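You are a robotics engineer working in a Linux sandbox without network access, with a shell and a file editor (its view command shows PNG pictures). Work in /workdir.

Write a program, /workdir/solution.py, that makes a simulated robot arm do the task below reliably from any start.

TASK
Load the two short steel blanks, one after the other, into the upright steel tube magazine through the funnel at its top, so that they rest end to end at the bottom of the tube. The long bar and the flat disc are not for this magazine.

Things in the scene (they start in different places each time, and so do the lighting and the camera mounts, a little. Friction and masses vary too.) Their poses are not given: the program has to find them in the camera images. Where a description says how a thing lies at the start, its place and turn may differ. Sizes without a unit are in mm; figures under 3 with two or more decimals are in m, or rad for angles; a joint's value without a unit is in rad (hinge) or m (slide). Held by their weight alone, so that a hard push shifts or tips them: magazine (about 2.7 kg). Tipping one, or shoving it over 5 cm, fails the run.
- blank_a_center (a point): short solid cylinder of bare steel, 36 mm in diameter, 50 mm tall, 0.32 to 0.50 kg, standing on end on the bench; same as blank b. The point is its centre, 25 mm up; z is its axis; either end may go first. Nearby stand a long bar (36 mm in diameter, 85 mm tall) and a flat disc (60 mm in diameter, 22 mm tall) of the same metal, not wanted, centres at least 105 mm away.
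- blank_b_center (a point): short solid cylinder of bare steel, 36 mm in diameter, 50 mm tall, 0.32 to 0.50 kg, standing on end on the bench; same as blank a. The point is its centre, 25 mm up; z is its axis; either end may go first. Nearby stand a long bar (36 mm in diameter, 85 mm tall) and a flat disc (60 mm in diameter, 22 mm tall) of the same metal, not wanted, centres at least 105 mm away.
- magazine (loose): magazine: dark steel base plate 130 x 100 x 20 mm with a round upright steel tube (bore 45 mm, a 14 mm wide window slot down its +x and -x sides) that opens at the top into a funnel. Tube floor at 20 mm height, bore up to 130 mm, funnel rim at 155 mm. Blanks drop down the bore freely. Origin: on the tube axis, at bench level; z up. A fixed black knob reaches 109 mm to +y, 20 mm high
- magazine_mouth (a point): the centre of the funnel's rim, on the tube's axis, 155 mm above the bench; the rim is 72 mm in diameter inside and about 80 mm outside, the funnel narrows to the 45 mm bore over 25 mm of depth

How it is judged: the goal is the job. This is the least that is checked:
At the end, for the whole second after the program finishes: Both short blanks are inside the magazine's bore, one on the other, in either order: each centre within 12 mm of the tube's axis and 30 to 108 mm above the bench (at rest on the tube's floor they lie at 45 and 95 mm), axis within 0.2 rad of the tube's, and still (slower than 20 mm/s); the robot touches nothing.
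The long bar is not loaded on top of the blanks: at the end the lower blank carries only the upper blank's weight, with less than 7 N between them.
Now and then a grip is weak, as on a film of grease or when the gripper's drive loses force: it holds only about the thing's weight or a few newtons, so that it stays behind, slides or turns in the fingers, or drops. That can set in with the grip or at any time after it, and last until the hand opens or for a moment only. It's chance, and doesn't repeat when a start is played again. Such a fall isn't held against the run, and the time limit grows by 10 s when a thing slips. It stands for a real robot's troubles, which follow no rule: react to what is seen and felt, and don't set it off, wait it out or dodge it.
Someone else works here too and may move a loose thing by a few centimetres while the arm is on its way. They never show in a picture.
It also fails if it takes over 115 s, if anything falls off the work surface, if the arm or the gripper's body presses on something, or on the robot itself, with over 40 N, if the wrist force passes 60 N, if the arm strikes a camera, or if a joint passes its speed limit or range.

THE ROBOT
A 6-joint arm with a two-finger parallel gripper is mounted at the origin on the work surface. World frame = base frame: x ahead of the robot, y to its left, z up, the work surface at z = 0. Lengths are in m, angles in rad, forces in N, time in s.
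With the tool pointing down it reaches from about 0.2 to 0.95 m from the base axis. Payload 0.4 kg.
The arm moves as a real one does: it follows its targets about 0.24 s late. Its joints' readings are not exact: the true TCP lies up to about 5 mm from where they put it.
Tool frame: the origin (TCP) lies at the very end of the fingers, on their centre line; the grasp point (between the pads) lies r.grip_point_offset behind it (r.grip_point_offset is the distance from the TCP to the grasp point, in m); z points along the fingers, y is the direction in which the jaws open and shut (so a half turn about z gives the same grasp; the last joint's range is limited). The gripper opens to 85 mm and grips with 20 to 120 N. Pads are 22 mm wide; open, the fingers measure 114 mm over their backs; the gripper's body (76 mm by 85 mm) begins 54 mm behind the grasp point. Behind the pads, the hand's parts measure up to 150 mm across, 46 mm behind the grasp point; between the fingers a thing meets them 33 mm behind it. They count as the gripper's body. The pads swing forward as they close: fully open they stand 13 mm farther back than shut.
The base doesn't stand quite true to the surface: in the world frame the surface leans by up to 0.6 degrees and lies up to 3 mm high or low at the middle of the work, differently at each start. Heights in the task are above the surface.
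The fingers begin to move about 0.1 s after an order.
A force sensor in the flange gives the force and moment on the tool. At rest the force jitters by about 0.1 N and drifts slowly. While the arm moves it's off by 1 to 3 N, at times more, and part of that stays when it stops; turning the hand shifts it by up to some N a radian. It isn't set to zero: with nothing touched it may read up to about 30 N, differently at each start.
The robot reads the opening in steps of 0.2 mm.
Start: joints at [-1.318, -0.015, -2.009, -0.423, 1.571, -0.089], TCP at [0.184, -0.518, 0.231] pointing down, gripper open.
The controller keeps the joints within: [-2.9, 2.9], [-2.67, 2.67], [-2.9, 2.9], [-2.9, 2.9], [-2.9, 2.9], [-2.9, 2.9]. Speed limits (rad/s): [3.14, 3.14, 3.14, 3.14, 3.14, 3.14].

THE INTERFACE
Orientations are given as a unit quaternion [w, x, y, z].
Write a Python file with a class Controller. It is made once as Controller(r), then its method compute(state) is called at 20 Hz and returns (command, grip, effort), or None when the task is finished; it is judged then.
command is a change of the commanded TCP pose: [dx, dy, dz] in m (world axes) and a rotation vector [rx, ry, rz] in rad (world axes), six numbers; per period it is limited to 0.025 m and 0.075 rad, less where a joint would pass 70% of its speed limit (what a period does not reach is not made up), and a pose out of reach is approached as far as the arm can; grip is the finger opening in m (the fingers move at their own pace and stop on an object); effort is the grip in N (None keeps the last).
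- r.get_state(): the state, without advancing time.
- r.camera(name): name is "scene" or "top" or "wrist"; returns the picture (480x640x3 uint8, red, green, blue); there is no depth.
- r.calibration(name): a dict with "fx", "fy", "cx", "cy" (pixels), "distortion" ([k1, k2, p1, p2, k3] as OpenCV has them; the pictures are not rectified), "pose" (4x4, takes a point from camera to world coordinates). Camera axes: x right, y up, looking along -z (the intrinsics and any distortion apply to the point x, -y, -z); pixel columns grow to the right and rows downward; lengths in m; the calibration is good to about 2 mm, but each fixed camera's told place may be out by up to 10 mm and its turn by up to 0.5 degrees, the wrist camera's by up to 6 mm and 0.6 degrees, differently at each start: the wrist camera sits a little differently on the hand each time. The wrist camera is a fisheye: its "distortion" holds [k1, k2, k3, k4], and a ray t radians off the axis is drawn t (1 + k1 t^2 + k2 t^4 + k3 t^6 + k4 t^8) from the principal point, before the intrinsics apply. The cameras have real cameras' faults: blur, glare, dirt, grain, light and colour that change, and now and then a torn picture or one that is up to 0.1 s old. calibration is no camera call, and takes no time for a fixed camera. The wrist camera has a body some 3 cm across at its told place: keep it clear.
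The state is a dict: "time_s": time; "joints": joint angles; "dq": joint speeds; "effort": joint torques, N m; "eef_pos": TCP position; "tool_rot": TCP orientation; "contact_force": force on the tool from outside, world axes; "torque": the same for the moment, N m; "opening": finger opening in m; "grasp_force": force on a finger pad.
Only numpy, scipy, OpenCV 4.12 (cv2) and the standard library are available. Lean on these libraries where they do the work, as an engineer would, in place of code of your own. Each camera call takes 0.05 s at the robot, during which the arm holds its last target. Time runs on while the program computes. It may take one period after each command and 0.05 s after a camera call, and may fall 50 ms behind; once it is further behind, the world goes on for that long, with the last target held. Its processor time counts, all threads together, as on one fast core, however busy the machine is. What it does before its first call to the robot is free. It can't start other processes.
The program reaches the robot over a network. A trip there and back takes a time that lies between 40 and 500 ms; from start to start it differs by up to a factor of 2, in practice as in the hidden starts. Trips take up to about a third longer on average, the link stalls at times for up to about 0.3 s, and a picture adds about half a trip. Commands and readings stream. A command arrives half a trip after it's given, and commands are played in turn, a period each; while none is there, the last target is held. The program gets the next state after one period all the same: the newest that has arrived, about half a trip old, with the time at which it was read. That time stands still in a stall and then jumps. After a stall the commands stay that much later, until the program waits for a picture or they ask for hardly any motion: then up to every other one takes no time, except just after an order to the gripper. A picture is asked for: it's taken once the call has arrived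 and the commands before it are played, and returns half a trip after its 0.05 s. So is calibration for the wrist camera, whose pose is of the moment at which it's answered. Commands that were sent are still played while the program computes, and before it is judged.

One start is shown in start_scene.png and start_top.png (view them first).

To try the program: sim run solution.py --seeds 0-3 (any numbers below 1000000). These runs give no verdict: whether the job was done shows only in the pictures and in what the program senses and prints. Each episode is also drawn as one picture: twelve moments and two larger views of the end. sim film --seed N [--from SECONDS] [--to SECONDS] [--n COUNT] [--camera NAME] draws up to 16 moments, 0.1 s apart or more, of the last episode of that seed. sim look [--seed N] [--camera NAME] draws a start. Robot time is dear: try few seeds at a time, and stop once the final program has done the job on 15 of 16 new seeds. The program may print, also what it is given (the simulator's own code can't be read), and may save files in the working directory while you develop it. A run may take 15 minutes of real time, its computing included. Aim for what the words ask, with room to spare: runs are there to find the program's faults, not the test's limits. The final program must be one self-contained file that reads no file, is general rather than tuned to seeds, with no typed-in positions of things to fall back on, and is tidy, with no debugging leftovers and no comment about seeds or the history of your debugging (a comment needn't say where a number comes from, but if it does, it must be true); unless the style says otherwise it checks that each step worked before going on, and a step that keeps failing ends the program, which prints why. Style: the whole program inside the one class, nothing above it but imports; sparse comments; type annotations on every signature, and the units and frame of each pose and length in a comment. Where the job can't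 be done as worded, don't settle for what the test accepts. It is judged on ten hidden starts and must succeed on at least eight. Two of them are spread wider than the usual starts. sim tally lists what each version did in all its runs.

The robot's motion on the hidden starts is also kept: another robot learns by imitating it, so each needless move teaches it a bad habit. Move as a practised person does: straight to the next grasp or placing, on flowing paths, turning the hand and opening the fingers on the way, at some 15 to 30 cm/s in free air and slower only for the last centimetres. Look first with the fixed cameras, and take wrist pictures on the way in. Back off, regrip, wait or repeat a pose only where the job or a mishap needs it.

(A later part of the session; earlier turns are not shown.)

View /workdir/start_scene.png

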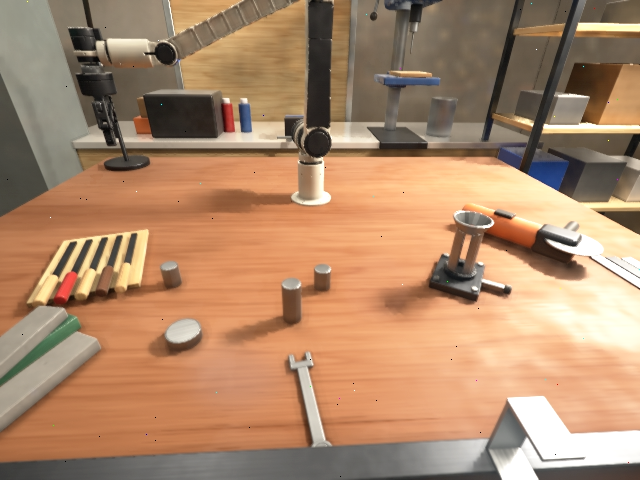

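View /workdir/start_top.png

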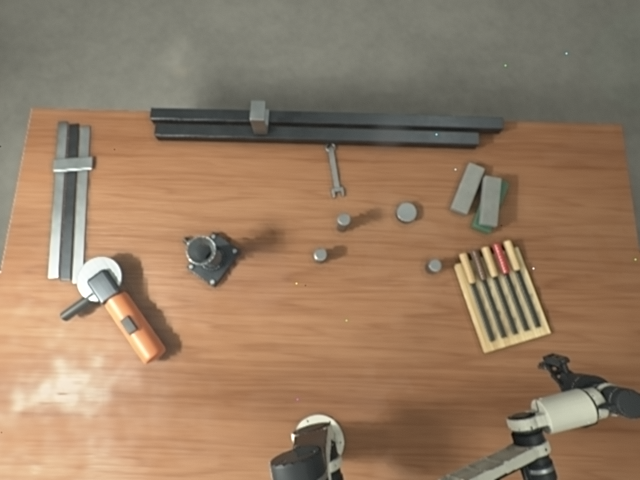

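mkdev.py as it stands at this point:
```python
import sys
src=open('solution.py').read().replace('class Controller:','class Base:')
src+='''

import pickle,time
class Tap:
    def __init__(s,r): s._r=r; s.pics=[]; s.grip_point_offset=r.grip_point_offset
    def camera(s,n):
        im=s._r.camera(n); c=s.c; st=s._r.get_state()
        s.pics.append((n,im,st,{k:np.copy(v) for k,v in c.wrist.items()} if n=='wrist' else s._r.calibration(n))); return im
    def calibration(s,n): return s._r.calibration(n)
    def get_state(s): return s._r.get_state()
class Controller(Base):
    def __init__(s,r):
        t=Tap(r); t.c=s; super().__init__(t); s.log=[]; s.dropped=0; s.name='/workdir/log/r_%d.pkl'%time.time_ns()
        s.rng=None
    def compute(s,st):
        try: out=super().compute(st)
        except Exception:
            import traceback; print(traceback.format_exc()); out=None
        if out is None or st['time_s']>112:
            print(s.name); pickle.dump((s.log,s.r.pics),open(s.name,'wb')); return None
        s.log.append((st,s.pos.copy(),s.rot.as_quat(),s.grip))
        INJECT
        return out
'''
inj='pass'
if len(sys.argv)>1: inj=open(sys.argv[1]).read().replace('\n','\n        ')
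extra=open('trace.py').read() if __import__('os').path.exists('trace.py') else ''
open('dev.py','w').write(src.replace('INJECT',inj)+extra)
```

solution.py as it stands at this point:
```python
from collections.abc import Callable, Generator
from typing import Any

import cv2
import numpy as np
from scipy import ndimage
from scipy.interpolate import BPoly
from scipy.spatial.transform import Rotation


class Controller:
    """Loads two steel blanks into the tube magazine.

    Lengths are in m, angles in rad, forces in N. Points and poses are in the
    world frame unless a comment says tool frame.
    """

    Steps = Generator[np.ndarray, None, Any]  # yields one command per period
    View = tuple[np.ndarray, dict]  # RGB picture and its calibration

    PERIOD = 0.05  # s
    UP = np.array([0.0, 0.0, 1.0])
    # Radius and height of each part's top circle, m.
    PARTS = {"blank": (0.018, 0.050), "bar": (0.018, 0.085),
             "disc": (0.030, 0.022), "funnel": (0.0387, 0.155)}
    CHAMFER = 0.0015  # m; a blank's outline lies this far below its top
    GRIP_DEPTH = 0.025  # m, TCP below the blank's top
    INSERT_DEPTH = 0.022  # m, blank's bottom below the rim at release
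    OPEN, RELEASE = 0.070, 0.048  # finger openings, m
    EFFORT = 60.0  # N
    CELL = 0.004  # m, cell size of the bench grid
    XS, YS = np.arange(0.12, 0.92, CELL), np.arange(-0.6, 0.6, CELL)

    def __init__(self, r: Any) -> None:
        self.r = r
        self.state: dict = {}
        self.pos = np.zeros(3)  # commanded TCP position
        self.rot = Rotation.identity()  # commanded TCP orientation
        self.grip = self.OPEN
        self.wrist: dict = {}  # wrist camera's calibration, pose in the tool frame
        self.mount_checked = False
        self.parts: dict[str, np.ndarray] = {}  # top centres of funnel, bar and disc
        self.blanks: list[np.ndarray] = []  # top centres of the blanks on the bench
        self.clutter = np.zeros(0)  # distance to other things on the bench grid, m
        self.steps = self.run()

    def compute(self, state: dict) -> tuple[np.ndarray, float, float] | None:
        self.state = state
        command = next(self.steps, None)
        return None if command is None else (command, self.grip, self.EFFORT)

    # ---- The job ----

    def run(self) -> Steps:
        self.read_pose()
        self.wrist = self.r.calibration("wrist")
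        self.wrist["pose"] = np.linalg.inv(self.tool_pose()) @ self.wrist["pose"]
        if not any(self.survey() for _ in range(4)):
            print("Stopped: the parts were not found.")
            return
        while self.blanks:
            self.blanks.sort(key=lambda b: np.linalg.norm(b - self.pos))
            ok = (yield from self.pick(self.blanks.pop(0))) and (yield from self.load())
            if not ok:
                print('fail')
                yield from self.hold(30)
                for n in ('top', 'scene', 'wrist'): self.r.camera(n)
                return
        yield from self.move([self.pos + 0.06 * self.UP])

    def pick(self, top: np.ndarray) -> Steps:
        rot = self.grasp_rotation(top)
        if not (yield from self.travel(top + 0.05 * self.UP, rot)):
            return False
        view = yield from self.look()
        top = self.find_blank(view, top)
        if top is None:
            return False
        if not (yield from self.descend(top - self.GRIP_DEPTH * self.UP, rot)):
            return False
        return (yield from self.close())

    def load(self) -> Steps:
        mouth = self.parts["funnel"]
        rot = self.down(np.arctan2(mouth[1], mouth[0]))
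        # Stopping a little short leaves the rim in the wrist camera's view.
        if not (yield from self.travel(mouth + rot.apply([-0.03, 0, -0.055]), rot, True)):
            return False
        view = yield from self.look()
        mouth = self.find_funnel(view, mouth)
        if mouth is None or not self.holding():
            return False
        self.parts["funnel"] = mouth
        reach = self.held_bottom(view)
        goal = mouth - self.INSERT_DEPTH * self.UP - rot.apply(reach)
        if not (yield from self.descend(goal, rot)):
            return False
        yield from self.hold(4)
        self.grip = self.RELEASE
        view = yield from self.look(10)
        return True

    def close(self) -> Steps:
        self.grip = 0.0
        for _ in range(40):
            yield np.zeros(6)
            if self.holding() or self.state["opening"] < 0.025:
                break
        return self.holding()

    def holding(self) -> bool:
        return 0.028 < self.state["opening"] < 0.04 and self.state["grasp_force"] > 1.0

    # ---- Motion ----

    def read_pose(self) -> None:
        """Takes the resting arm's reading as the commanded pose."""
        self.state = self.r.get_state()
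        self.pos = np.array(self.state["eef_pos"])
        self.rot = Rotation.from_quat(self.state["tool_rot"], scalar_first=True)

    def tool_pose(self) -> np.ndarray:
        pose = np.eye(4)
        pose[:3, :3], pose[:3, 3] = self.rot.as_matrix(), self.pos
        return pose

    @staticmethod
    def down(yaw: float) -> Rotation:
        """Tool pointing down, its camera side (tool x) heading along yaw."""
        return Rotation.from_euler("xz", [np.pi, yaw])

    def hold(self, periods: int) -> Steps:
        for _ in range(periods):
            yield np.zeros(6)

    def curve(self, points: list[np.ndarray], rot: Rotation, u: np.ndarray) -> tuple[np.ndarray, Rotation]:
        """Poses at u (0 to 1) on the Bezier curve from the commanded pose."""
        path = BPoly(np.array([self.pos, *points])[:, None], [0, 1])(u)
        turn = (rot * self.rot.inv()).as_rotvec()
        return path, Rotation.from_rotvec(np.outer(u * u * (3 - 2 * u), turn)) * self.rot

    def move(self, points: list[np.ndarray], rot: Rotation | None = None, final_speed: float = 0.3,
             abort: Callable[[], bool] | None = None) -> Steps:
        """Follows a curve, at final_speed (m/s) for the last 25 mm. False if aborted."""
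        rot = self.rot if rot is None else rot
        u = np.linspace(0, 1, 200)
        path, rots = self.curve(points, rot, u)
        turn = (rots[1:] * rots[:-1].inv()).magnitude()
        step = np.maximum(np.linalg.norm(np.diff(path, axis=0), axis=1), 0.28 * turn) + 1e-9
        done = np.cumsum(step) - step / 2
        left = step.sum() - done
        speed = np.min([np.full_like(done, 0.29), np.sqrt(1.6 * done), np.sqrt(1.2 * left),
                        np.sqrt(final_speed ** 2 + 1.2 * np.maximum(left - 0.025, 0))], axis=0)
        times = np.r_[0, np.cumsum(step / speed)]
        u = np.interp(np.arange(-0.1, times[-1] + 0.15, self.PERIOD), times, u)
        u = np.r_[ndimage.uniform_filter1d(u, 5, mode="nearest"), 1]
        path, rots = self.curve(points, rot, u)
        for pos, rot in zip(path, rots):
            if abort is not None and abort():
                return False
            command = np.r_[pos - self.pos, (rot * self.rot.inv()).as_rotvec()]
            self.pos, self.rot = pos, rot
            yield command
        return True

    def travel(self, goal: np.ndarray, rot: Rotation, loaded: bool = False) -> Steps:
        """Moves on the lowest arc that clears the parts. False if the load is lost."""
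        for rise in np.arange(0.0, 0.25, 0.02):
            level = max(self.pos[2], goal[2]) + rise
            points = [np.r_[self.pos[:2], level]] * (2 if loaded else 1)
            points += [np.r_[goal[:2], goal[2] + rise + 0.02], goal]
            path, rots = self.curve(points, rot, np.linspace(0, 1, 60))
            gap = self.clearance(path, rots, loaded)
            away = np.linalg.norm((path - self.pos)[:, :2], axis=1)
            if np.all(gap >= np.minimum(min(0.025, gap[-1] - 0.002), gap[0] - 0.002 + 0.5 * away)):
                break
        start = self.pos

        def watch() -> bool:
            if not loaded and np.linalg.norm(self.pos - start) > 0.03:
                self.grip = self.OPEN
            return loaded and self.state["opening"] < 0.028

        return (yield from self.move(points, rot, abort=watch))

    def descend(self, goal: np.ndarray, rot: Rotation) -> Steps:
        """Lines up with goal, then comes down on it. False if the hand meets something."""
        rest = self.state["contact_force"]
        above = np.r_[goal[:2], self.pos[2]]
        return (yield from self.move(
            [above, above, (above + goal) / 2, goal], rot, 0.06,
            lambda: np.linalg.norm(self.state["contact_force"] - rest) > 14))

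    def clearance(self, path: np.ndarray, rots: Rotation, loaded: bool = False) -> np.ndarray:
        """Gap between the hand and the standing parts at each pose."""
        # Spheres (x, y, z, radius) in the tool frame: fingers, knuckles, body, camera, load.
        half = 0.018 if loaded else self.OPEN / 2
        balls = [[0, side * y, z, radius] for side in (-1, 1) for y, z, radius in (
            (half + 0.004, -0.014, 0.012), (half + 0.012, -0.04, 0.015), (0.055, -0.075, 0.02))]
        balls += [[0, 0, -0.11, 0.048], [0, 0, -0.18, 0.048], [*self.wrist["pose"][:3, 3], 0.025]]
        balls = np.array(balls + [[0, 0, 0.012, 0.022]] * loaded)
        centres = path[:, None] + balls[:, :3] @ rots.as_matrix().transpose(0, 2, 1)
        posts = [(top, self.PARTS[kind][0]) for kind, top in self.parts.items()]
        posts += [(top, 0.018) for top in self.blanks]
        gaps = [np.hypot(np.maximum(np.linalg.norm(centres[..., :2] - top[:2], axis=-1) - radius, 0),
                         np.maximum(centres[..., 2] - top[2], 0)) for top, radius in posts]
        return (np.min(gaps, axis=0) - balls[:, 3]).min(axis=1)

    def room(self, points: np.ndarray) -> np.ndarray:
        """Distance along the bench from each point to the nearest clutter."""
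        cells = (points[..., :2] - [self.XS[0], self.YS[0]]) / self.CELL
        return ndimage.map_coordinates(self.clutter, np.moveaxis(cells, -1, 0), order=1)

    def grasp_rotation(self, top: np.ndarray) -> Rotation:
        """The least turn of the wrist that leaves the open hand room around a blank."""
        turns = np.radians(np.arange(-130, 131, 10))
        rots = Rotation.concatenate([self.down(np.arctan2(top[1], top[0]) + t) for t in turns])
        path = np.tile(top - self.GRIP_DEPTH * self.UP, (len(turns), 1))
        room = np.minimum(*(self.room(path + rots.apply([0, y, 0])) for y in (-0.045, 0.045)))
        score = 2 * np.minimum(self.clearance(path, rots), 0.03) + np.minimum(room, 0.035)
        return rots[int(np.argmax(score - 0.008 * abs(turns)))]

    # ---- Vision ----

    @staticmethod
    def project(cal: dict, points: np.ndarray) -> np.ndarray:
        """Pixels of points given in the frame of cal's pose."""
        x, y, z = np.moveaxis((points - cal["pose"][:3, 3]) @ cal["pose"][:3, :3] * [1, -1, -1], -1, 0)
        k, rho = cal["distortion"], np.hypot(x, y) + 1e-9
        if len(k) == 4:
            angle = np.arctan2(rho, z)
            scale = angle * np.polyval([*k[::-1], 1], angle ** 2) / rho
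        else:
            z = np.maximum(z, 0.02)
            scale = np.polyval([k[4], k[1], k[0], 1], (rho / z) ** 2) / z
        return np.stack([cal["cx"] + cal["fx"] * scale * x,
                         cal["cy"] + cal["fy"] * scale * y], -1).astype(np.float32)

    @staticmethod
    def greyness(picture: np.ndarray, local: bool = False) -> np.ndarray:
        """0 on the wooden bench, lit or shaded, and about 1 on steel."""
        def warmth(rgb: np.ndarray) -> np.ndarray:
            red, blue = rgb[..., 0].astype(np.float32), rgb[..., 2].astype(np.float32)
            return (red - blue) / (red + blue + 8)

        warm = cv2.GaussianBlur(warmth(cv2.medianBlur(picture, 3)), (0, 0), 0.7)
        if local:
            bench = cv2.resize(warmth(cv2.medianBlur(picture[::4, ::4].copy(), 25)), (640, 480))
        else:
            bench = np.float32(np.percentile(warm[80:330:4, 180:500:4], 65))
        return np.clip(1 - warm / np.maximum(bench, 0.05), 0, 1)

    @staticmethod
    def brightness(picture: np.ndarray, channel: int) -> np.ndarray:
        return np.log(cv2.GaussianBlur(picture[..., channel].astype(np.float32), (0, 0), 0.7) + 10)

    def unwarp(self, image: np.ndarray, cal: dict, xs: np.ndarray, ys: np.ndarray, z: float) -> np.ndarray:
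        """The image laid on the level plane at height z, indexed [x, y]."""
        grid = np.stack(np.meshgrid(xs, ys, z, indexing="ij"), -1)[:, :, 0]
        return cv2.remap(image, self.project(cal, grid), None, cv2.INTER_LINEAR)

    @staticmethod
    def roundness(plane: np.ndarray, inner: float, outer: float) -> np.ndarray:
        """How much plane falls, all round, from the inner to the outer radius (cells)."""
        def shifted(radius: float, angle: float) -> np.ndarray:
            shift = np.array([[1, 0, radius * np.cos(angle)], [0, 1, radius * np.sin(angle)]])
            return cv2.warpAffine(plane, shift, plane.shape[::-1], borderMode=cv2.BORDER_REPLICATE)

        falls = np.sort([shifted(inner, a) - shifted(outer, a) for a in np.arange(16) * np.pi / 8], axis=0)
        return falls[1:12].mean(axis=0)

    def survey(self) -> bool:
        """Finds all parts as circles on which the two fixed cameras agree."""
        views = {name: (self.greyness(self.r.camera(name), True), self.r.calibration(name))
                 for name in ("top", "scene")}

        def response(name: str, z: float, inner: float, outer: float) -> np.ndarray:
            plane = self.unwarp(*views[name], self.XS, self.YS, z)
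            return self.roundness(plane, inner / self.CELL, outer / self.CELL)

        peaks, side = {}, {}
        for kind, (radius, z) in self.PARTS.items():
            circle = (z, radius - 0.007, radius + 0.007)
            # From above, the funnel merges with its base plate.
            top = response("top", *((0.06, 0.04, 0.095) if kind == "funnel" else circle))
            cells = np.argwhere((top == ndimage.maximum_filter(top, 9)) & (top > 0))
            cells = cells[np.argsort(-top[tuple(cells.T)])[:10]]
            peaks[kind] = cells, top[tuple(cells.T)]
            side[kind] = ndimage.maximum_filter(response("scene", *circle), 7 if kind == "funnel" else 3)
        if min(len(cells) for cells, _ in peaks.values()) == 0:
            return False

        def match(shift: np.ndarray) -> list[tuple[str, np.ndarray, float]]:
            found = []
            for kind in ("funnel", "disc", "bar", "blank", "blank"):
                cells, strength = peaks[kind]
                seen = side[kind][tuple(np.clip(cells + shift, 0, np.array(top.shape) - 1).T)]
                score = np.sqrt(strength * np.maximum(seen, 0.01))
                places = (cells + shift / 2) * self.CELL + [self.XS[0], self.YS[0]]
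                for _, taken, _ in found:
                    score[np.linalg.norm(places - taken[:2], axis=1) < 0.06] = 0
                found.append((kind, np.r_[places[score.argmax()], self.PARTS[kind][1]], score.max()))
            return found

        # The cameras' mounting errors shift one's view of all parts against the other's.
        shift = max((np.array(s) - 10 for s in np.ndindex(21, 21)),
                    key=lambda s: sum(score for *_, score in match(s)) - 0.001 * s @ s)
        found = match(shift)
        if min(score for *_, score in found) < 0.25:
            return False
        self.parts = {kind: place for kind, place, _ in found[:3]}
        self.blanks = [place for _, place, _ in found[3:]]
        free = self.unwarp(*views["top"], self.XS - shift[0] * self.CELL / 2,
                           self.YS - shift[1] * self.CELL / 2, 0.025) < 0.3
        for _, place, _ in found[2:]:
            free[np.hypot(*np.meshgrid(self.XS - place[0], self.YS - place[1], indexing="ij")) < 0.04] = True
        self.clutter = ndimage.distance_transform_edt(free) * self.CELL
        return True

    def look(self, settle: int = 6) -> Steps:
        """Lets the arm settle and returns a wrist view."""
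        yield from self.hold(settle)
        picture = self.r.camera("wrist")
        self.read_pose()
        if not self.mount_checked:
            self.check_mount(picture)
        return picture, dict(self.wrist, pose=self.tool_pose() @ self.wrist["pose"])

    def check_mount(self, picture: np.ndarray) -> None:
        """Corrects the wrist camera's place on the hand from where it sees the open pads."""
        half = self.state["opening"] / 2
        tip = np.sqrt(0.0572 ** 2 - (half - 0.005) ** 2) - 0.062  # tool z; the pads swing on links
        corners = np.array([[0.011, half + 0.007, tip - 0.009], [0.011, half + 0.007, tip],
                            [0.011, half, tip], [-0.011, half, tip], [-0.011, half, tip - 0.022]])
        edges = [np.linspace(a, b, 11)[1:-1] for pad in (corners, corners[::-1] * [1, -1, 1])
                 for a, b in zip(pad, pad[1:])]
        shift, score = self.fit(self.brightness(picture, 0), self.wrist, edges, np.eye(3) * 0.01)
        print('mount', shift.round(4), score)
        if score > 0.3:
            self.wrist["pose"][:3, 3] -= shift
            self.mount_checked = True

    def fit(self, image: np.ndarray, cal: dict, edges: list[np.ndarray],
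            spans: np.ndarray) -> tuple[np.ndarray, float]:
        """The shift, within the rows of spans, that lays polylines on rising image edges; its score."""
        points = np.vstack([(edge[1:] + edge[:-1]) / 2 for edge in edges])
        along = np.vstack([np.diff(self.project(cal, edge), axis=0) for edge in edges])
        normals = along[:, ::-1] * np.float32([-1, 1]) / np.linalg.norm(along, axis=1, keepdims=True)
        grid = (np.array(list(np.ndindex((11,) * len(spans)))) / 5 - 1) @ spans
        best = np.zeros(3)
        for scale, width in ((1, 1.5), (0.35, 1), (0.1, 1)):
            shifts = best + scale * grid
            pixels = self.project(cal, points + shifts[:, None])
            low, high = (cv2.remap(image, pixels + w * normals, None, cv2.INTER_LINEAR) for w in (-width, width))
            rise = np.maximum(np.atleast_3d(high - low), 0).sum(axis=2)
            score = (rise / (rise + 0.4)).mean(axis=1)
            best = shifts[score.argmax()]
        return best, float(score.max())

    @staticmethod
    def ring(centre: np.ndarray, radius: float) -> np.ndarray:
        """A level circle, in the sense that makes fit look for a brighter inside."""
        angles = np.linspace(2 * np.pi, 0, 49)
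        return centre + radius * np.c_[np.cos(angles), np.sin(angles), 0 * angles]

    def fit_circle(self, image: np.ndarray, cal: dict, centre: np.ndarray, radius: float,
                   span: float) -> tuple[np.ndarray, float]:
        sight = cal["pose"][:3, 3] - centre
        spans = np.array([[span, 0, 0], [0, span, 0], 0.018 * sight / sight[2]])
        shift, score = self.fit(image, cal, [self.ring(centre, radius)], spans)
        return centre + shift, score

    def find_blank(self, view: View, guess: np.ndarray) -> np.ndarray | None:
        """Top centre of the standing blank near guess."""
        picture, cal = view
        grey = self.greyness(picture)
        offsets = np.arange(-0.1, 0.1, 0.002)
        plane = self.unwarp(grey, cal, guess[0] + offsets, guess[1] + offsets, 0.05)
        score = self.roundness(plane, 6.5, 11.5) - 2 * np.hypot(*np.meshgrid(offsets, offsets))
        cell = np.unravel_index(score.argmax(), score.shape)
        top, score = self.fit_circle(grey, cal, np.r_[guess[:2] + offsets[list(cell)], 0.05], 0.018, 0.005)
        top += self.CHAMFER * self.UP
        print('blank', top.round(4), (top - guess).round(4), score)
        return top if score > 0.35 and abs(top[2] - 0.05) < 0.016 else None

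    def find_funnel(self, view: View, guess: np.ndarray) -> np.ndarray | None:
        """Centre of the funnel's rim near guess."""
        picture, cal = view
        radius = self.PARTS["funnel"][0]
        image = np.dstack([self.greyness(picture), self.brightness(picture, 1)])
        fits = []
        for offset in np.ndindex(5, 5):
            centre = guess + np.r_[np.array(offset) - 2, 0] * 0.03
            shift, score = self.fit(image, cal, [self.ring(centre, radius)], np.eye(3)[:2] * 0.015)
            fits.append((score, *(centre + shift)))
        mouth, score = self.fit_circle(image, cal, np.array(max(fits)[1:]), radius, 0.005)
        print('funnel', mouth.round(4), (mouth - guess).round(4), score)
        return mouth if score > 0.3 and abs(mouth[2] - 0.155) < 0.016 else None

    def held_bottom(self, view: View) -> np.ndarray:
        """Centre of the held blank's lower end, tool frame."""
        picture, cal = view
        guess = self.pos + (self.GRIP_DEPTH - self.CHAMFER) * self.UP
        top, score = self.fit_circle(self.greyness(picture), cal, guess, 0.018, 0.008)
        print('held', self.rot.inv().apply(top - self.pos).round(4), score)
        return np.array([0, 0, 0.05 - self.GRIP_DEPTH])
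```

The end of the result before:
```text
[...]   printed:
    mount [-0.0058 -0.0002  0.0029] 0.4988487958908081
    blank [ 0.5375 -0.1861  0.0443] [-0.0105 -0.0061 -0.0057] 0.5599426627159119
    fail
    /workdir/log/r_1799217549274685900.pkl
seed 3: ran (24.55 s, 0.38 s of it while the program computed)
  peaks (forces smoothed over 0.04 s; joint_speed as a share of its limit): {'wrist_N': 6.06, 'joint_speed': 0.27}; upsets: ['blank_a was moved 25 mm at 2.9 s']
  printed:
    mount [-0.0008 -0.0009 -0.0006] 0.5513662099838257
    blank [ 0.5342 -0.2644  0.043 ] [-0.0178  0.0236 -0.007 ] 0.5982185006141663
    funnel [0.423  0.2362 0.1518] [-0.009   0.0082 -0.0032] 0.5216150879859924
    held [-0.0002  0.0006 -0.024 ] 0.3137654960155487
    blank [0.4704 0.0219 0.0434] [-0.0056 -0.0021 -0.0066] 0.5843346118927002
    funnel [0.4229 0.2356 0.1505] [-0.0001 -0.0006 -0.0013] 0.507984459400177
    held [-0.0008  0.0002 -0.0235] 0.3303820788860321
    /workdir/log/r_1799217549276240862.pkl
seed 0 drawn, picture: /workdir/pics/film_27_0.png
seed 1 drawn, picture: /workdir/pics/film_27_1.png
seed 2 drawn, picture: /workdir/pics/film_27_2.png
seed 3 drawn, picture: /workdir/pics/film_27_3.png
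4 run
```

```bash
cd /workdir; cat > tr.py <<'E'
import pickle,sys,numpy as np
np.set_printoptions(precision=4,suppress=True,linewidth=200)
log,pics=pickle.load(open(sys.argv[1],'rb')); a,b=map(float,sys.argv[2:4]); k=int(sys.argv[4]) if len(sys.argv)>4 else 1
for st,p,q,g in log[::k]:
    if a<=st['time_s']<=b: print('%.2f'%st['time_s'],p,st['eef_pos'],st['contact_force'].round(1),g,'%.4f %.0f'%(st['opening'],st['grasp_force']))
E
python3 tr.py log/r_1799217549274685900.pkl 5 10 2
cat > wr.py <<'E'
import pickle,sys,numpy as np,cv2
rows=[]
for f in sys.argv[1:]:
    log,pics=pickle.load(open(f,'rb'))
    ims=[p[1][150:370,230:450,::-1] for p in pics if p[0]=='wrist']
    ims=[cv2.resize(np.uint8(255*(i/255)**.75),(300,300),interpolation=cv2.INTER_CUBIC) for i in ims]
    while len(ims)%6: ims.append(ims[0]*0)
    rows+=[np.hstack(ims[i:i+6]) for i in range(0,len(ims),6)]
cv2.imwrite('z.png',np.vstack(rows))
E
python3 wr.py log/r_*
```

View /workdir/z.png

View /workdir/pics/film_27_0.png

```text
5.08 [ 0.5375 -0.1861  0.0467] [ 0.5474 -0.1829  0.1028] [  0.6  -1.1 -10.9] 0.07 0.0700 0
5.17 [ 0.5375 -0.1861  0.0395] [ 0.5456 -0.1836  0.1015] [ -0.1  -1.3 -10.9] 0.07 0.0700 0
5.27 [ 0.5375 -0.1861  0.0335] [ 0.5435 -0.1845  0.0989] [  0.1  -1.3 -10.2] 0.07 0.0700 0
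5.38 [ 0.5375 -0.1861  0.0275] [ 0.5412 -0.1855  0.0871] [ -0.5  -1.1 -11.7] 0.07 0.0700 0
5.47 [ 0.5375 -0.1861  0.0225] [ 0.5397 -0.1857  0.0741] [ -0.1  -1.5 -11.2] 0.07 0.0700 0
5.58 [ 0.5375 -0.1861  0.0198] [ 0.5389 -0.1858  0.0611] [ -0.8  -0.7 -11.1] 0.07 0.0700 0
5.64 [ 0.5375 -0.1861  0.0193] [ 0.5386 -0.1859  0.0538] [ -0.2  -0.5 -11. ] 0.07 0.0700 0
5.78 [ 0.5375 -0.1861  0.0193] [ 0.5383 -0.1859  0.0414] [ -0.3  -0.8 -10.3] 0.0 0.0700 0
5.87 [ 0.5375 -0.1861  0.0193] [ 0.5381 -0.1859  0.0354] [ -0.5  -2.2 -10.9] 0.0 0.0700 0
5.98 [ 0.5375 -0.1861  0.0193] [ 0.5379 -0.1859  0.0283] [ -0.3  -1.5 -11.2] 0.0 0.0700 0
6.08 [ 0.5375 -0.1861  0.0193] [ 0.5378 -0.1858  0.0242] [ -0.5  -1.1 -10.8] 0.0 0.0700 0
6.19 [ 0.5375 -0.1861  0.0193] [ 0.5378 -0.1858  0.0213] [ -0.3  -1.3 -11. ] 0.0 0.0643 0
6.28 [ 0.5375 -0.1861  0.0193] [ 0.5378 -0.1858  0.0203] [  0.1  -1.7 -11.3] 0.0 0.0507 0
6.38 [ 0.5375 -0.1861  0.0193] [ 0.5378 -0.1858  0.0198] [-1.7 -1.5 -6.9] 0.0 0.0357 8
6.48 [ 0.5375 -0.1861  0.0212] [ 0.5383 -0.1861  0.0202] [-0.7 -1.4 -8.3] 0.0 0.0342 62
6.58 [ 0.5375 -0.1861  0.0281] [ 0.5383 -0.1861  0.0202] [-0.7 -1.4 -8.2] 0.0 0.0342 62
6.65 [ 0.5375 -0.186   0.0428] [ 0.5383 -0.186   0.0201] [ -0.1  -1.7 -10.5] 0.0 0.0346 48
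6.78 [ 0.5375 -0.1856  0.0652] [ 0.538  -0.1858  0.0193] [-0.1 -0.9 -9.9] 0.0 0.0351 18
6.88 [ 0.5373 -0.1837  0.0924] [ 0.5379 -0.1858  0.0193] [ 0.5 -1.1 -9.8] 0.0 0.0351 17
6.98 [ 0.5369 -0.1782  0.1206] [ 0.537  -0.1854  0.019 ] [  0.8  -1.8 -12. ] 0.0 0.0351 17
7.08 [ 0.5359 -0.1666  0.1462] [ 0.5359 -0.185   0.0227] [ -0.4  -1.6 -13.3] 0.0 0.0351 15
7.15 [ 0.5344 -0.1477  0.1667] [ 0.5353 -0.1849  0.0288] [  0.6  -1.5 -12.6] 0.0 0.0351 12
7.27 [ 0.5324 -0.1232  0.1815] [ 0.5346 -0.1847  0.0461] [ -0.2  -1.8 -11.7] 0.0 0.0319 0
7.39 [ 0.5324 -0.1232  0.1815] [ 0.5352 -0.1844  0.0739] [ -0.6  -1.2 -12.4] 0.0 0.0118 0
7.44 [ 0.5324 -0.1232  0.1815] [ 0.5352 -0.1837  0.0864] [ -0.4  -2.  -11.8] 0.0 0.0038 0
7.58 [ 0.5324 -0.1232  0.1815] [ 0.5345 -0.1754  0.1223] [  0.1  -2.7 -10.6] 0.0 0.0000 0
7.68 [ 0.5324 -0.1232  0.1815] [ 0.5338 -0.1612  0.1449] [ -0.6  -2.7 -10.6] 0.0 0.0000 0
7.74 [ 0.5324 -0.1232  0.1815] [ 0.5334 -0.151   0.1559] [ -0.3  -1.7 -11.1] 0.0 0.0000 0
7.89 [ 0.5324 -0.1232  0.1815] [ 0.5324 -0.1319  0.1717] [ -0.4  -1.  -11. ] 0.0 0.0000 0
7.98 [ 0.5324 -0.1232  0.1815] [ 0.532  -0.1275  0.1759] [ -0.5  -1.3 -11. ] 0.0 0.0000 0
8.08 [ 0.5324 -0.1232  0.1815] [ 0.532  -0.1251  0.1783] [ -0.8  -0.6 -10.8] 0.0 0.0000 0
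8.13 [ 0.5324 -0.1232  0.1815] [ 0.5321 -0.1244  0.1791] [ -0.8  -1.  -11.2] 0.0 0.0000 0
8.28 [ 0.5324 -0.1232  0.1815] [ 0.5323 -0.1235  0.1803] [ -0.8  -1.3 -11.6] 0.0 0.0000 0
8.38 [ 0.5324 -0.1232  0.1815] [ 0.5324 -0.1232  0.1808] [ -0.7  -1.2 -11.5] 0.0 0.0000 0
8.47 [ 0.5324 -0.1232  0.1815] [ 0.5324 -0.1231  0.181 ] [ -0.   -1.2 -11.7] 0.0 0.0000 0
8.56 [ 0.5324 -0.1232  0.1815] [ 0.5325 -0.123   0.1812] [ -0.3  -1.4 -11.9] 0.0 0.0000 0
8.68 [ 0.5324 -0.1232  0.1815] [ 0.5326 -0.1229  0.1813] [ -0.3  -1.4 -11.7] 0.0 0.0000 0
8.78 [ 0.5324 -0.1232  0.1815] [ 0.5326 -0.1229  0.1813] [ -0.3  -1.5 -11.8] 0.0 0.0000 0
```

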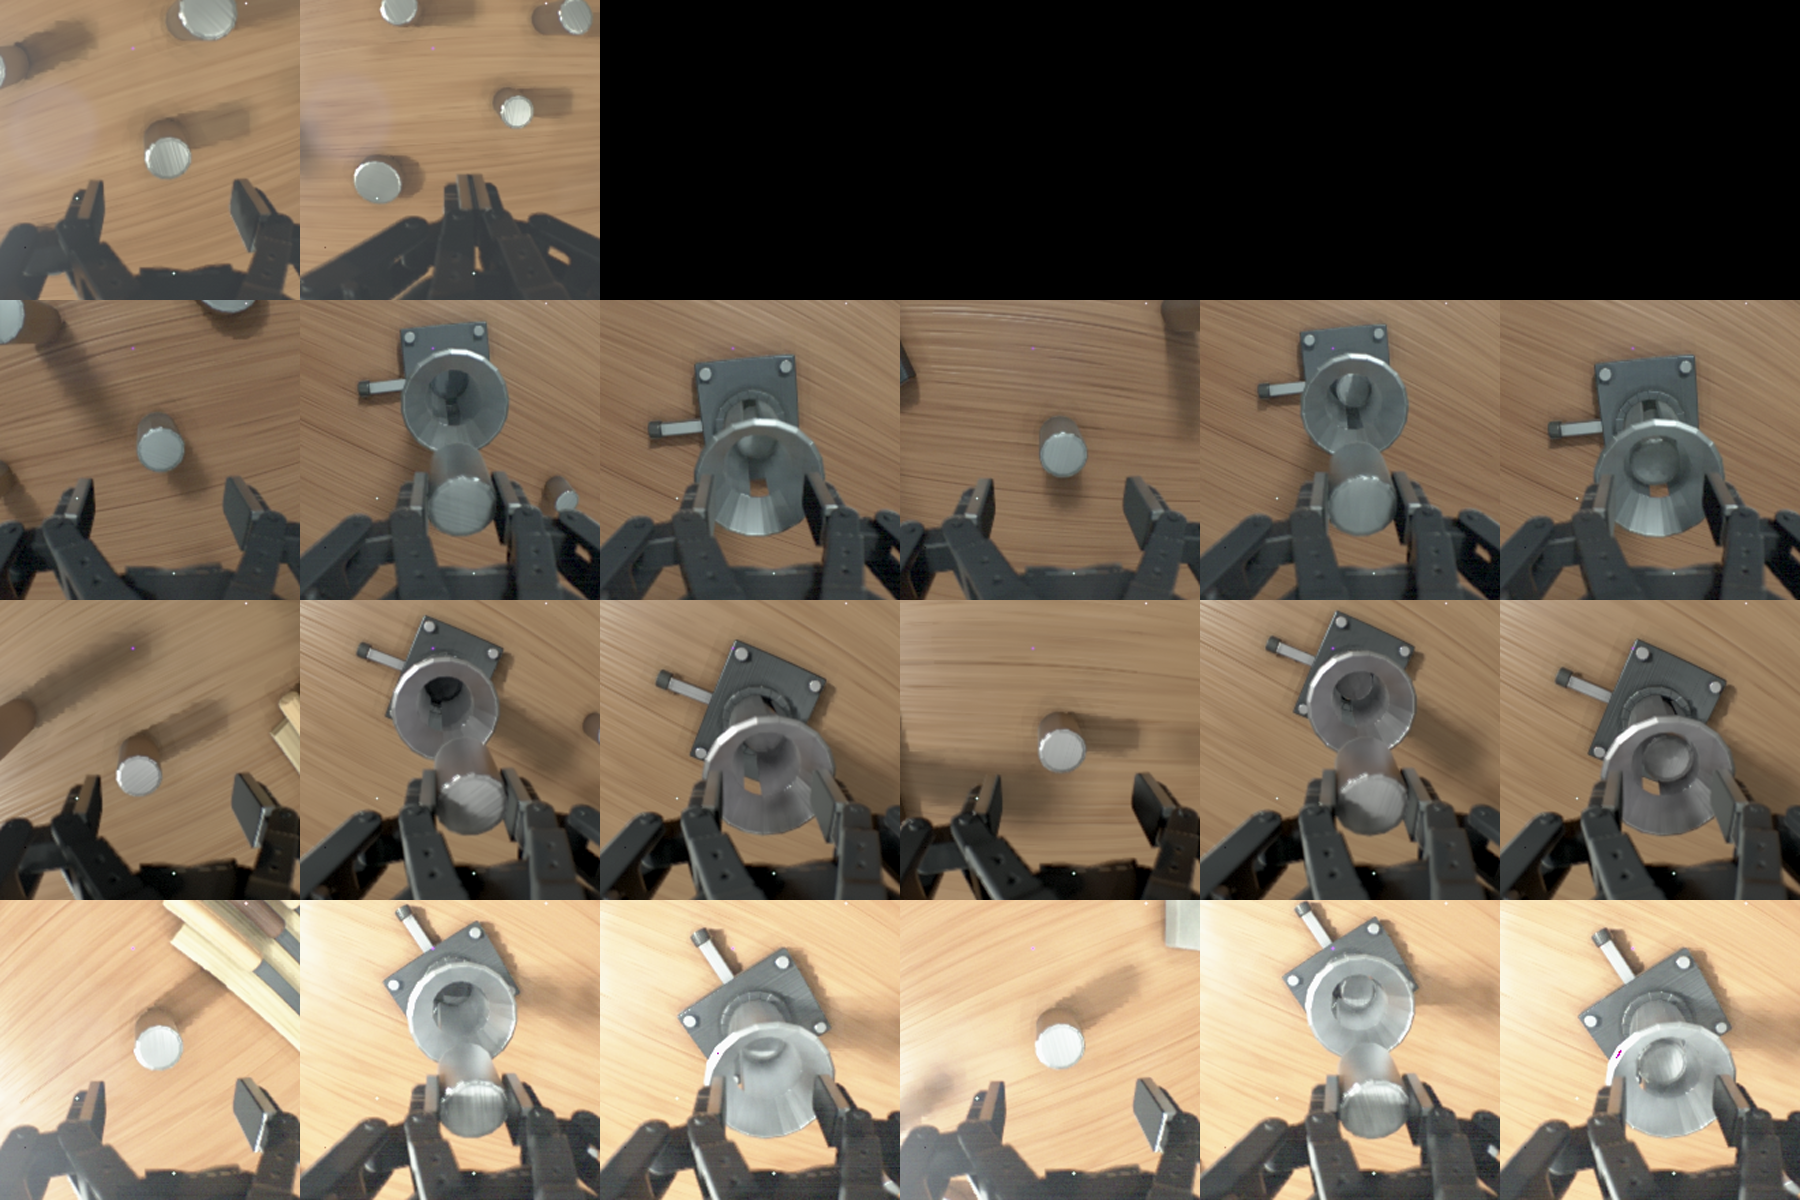

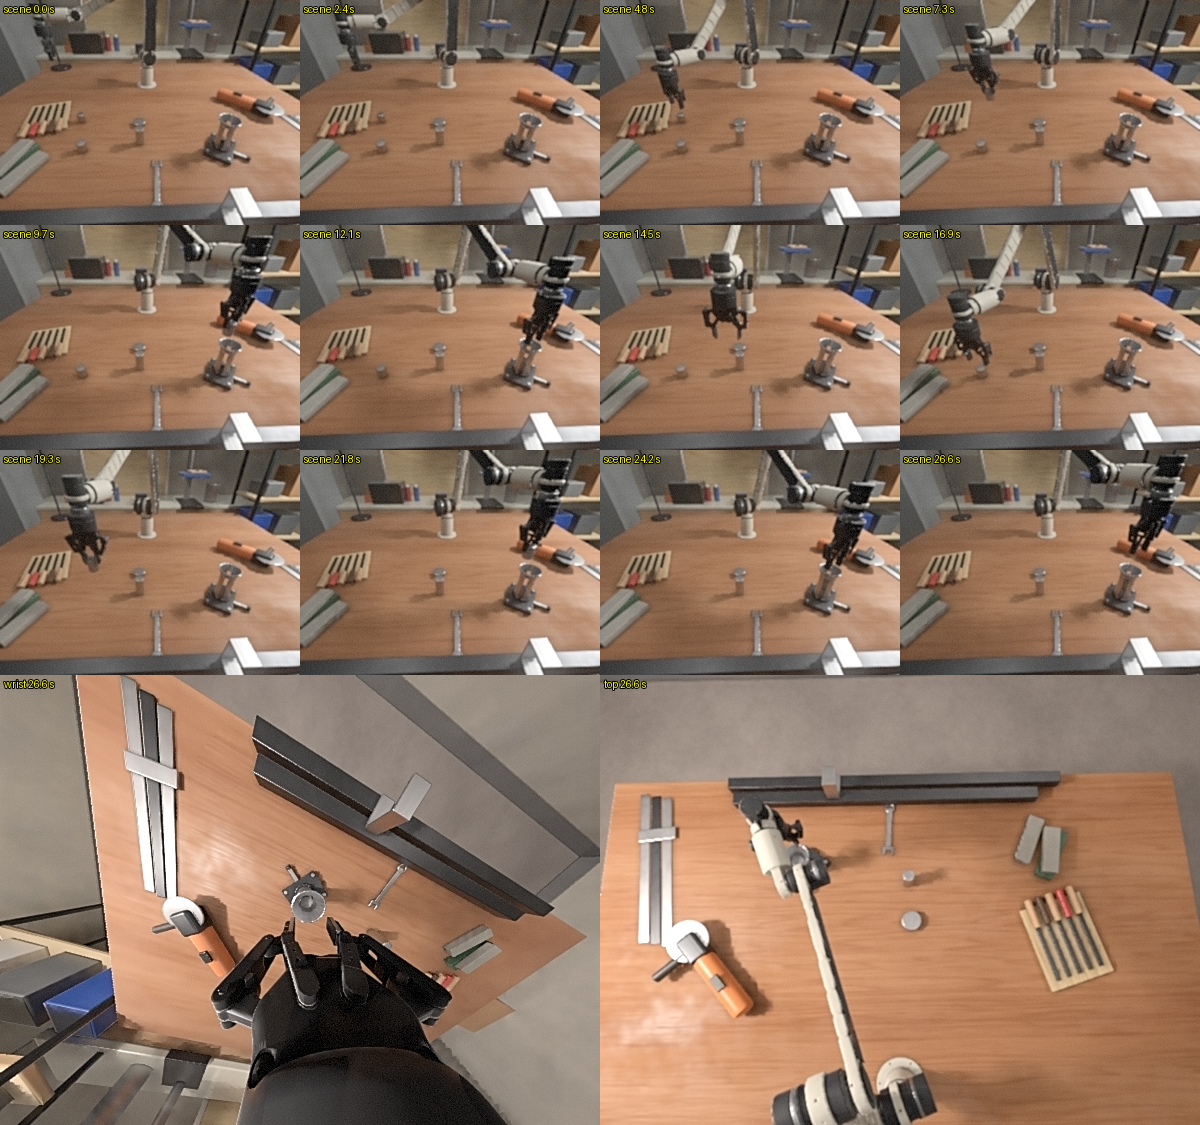

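```bash
cd /workdir; mkdir -p log/a; mv log/r_* log/a; cat > inj.py <<'E'
if s.rng is None and s.parts:
    s.rng=np.random.default_rng(int(s.parts['funnel'][0]*1e4+s.parts['bar'][1]*1e5+1e6)); s.when=s.rng.choice([.4,.25,.15,.08,.035,.0305]); s.cnt=0; print('drop at',s.when)
if s.parts and s.grip==0 and s.pos[2]>.1 and (np.linalg.norm((s.pos-s.parts['funnel'])[:2])<s.when or s.cnt):
    s.cnt+=1; w=14 if s.when<.031 else 0
    if w<s.cnt<w+6: out=(out[0],.042,out[2])
E
sed -i "s/for n in ('top', 'scene', 'wrist'): self.r.camera(n)/for n in ('top', 'scene', 'wrist', 'top'): self.r.camera(n)/" solution.py
python3 mkdev.py inj.py; sim run dev.py --seeds 4-11 | grep -vE "mount|drawn"
cat > dr.py <<'E'
import pickle,glob,numpy as np,cv2
rows=[]
for f in sorted(glob.glob('log/r_*')):
    log,pics=pickle.load(open(f,'rb')); P=pics[-4:]
    rows.append(np.hstack([P[0][1][150:390,100:500],P[3][1][150:390,100:500],P[1][1][160:400,140:600],cv2.resize(P[2][1][:400,50:650-40],(336,240))])[...,::-1])
cv2.imwrite('z.png',np.vstack(rows))
E
python3 dr.py; ls log/r_*
```

View /workdir/z.png

```text
seed 4: ran (17.14 s, 0.21 s of it while the program computed)
  peaks (forces smoothed over 0.04 s; joint_speed as a share of its limit): {'wrist_N': 6.99, 'joint_speed': 0.25}
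  printed:
    drop at 0.08
    blank [ 0.4969 -0.0624  0.0483] [ 0.0089 -0.0044 -0.0017] 0.5968813300132751
    funnel [0.6397 0.2755 0.1541] [ 0.0077  0.0055 -0.0009] 0.547978401184082
    fail
    /workdir/log/r_1799217709367206529.pkl
seed 5: ran (12.77 s, 0.22 s of it while the program computed)
  peaks (forces smoothed over 0.04 s; joint_speed as a share of its limit): {'wrist_N': 5.85, 'joint_speed': 0.23}
  printed:
    drop at 0.4
    blank [ 0.4824 -0.221   0.0427] [ 0.0004 -0.003  -0.0073] 0.568155825138092
    fail
    /workdir/log/r_1799217709315730514.pkl
seed 6: ran (14.55 s, 0.25 s of it while the program computed)
  peaks (forces smoothed over 0.04 s; joint_speed as a share of its limit): {'wrist_N': 6.03, 'joint_speed': 0.2}
  printed:
    drop at 0.15
    blank [ 0.5944 -0.1231  0.0488] [-0.0036  0.0009 -0.0012] 0.5821025371551514
    fail
    /workdir/log/r_1799217709057089546.pkl
seed 7: ran (17.27 s, 0.38 s of it while the program computed)
  peaks (forces smoothed over 0.04 s; joint_speed as a share of its limit): {'wrist_N': 6.14, 'joint_speed': 0.2}
  printed:
    drop at 0.08
    blank [ 0.5211 -0.1903  0.0555] [ 0.0031 -0.0063  0.0055] 0.6072843670845032
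    funnel [0.4283 0.3355 0.1606] [0.0063 0.0035 0.0056] 0.5926803350448608
    fail
    /workdir/log/r_1799217709165092491.pkl
seed 8: ran (16.53 s, 0.32 s of it while the program computed)
  peaks (forces smoothed over 0.04 s; joint_speed as a share of its limit): {'wrist_N': 6.27, 'joint_speed': 0.28}; upsets: ['blank_a was moved 16 mm at 3.8 s']
  printed:
    drop at 0.08
    blank [ 0.354  -0.2629  0.049 ] [ 0.002   0.0191 -0.001 ] 0.616807758808136
    funnel [0.4759 0.2573 0.1541] [-0.0041  0.0073 -0.0009] 0.6419156193733215
    fail
    /workdir/log/r_1799217743890053110.pkl
seed 9: ran (14.47 s, 0.29 s of it while the program computed)
  peaks (forces smoothed over 0.04 s; joint_speed as a share of its limit): {'wrist_N': 5.47, 'joint_speed': 0.25}; upsets: ['blank_a was moved 22 mm at 3.8 s']
  printed:
    drop at 0.08
    blank [ 0.4795 -0.1446  0.0479] [-0.0085 -0.0086 -0.0021] 0.5676615834236145
    funnel [0.496  0.1177 0.1537] [ 0.008  -0.0023 -0.0013] 0.6062793135643005
    fail
    /workdir/log/r_1799217745726806355.pkl
seed 10: ran (16.04 s, 0.32 s of it while the program computed)
  peaks (forces smoothed over 0.04 s; joint_speed as a share of its limit): {'wrist_N': 6.1, 'joint_speed': 0.25}
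  printed:
    drop at 0.035
    blank [ 0.3943 -0.2913  0.0479] [-0.0037 -0.0093 -0.0021] 0.612712025642395
    funnel [0.5112 0.1636 0.1559] [ 0.0092 -0.0064  0.0009] 0.5683303475379944
    fail
    /workdir/log/r_1799217751361454659.pkl
seed 11: ran (15.07 s, 0.35 s of it while the program computed)
  peaks (forces smoothed over 0.04 s; joint_speed as a share of its limit): {'wrist_N': 5.87, 'joint_speed': 0.24}
  printed:
    drop at 0.035
    blank [ 0.4013 -0.3314  0.0456] [-0.0007 -0.0014 -0.0044] 0.5736861228942871
    funnel [0.4077 0.306  0.1514] [ 0.0137  0.004  -0.0036] 0.5783607959747314
    fail
    /workdir/log/r_1799217753702533477.pkl
8 run
log/r_1799217709057089546.pkl
log/r_1799217709165092491.pkl
log/r_1799217709315730514.pkl
log/r_1799217709367206529.pkl
log/r_1799217743890053110.pkl
log/r_1799217745726806355.pkl
log/r_1799217751361454659.pkl
log/r_1799217753702533477.pkl
```

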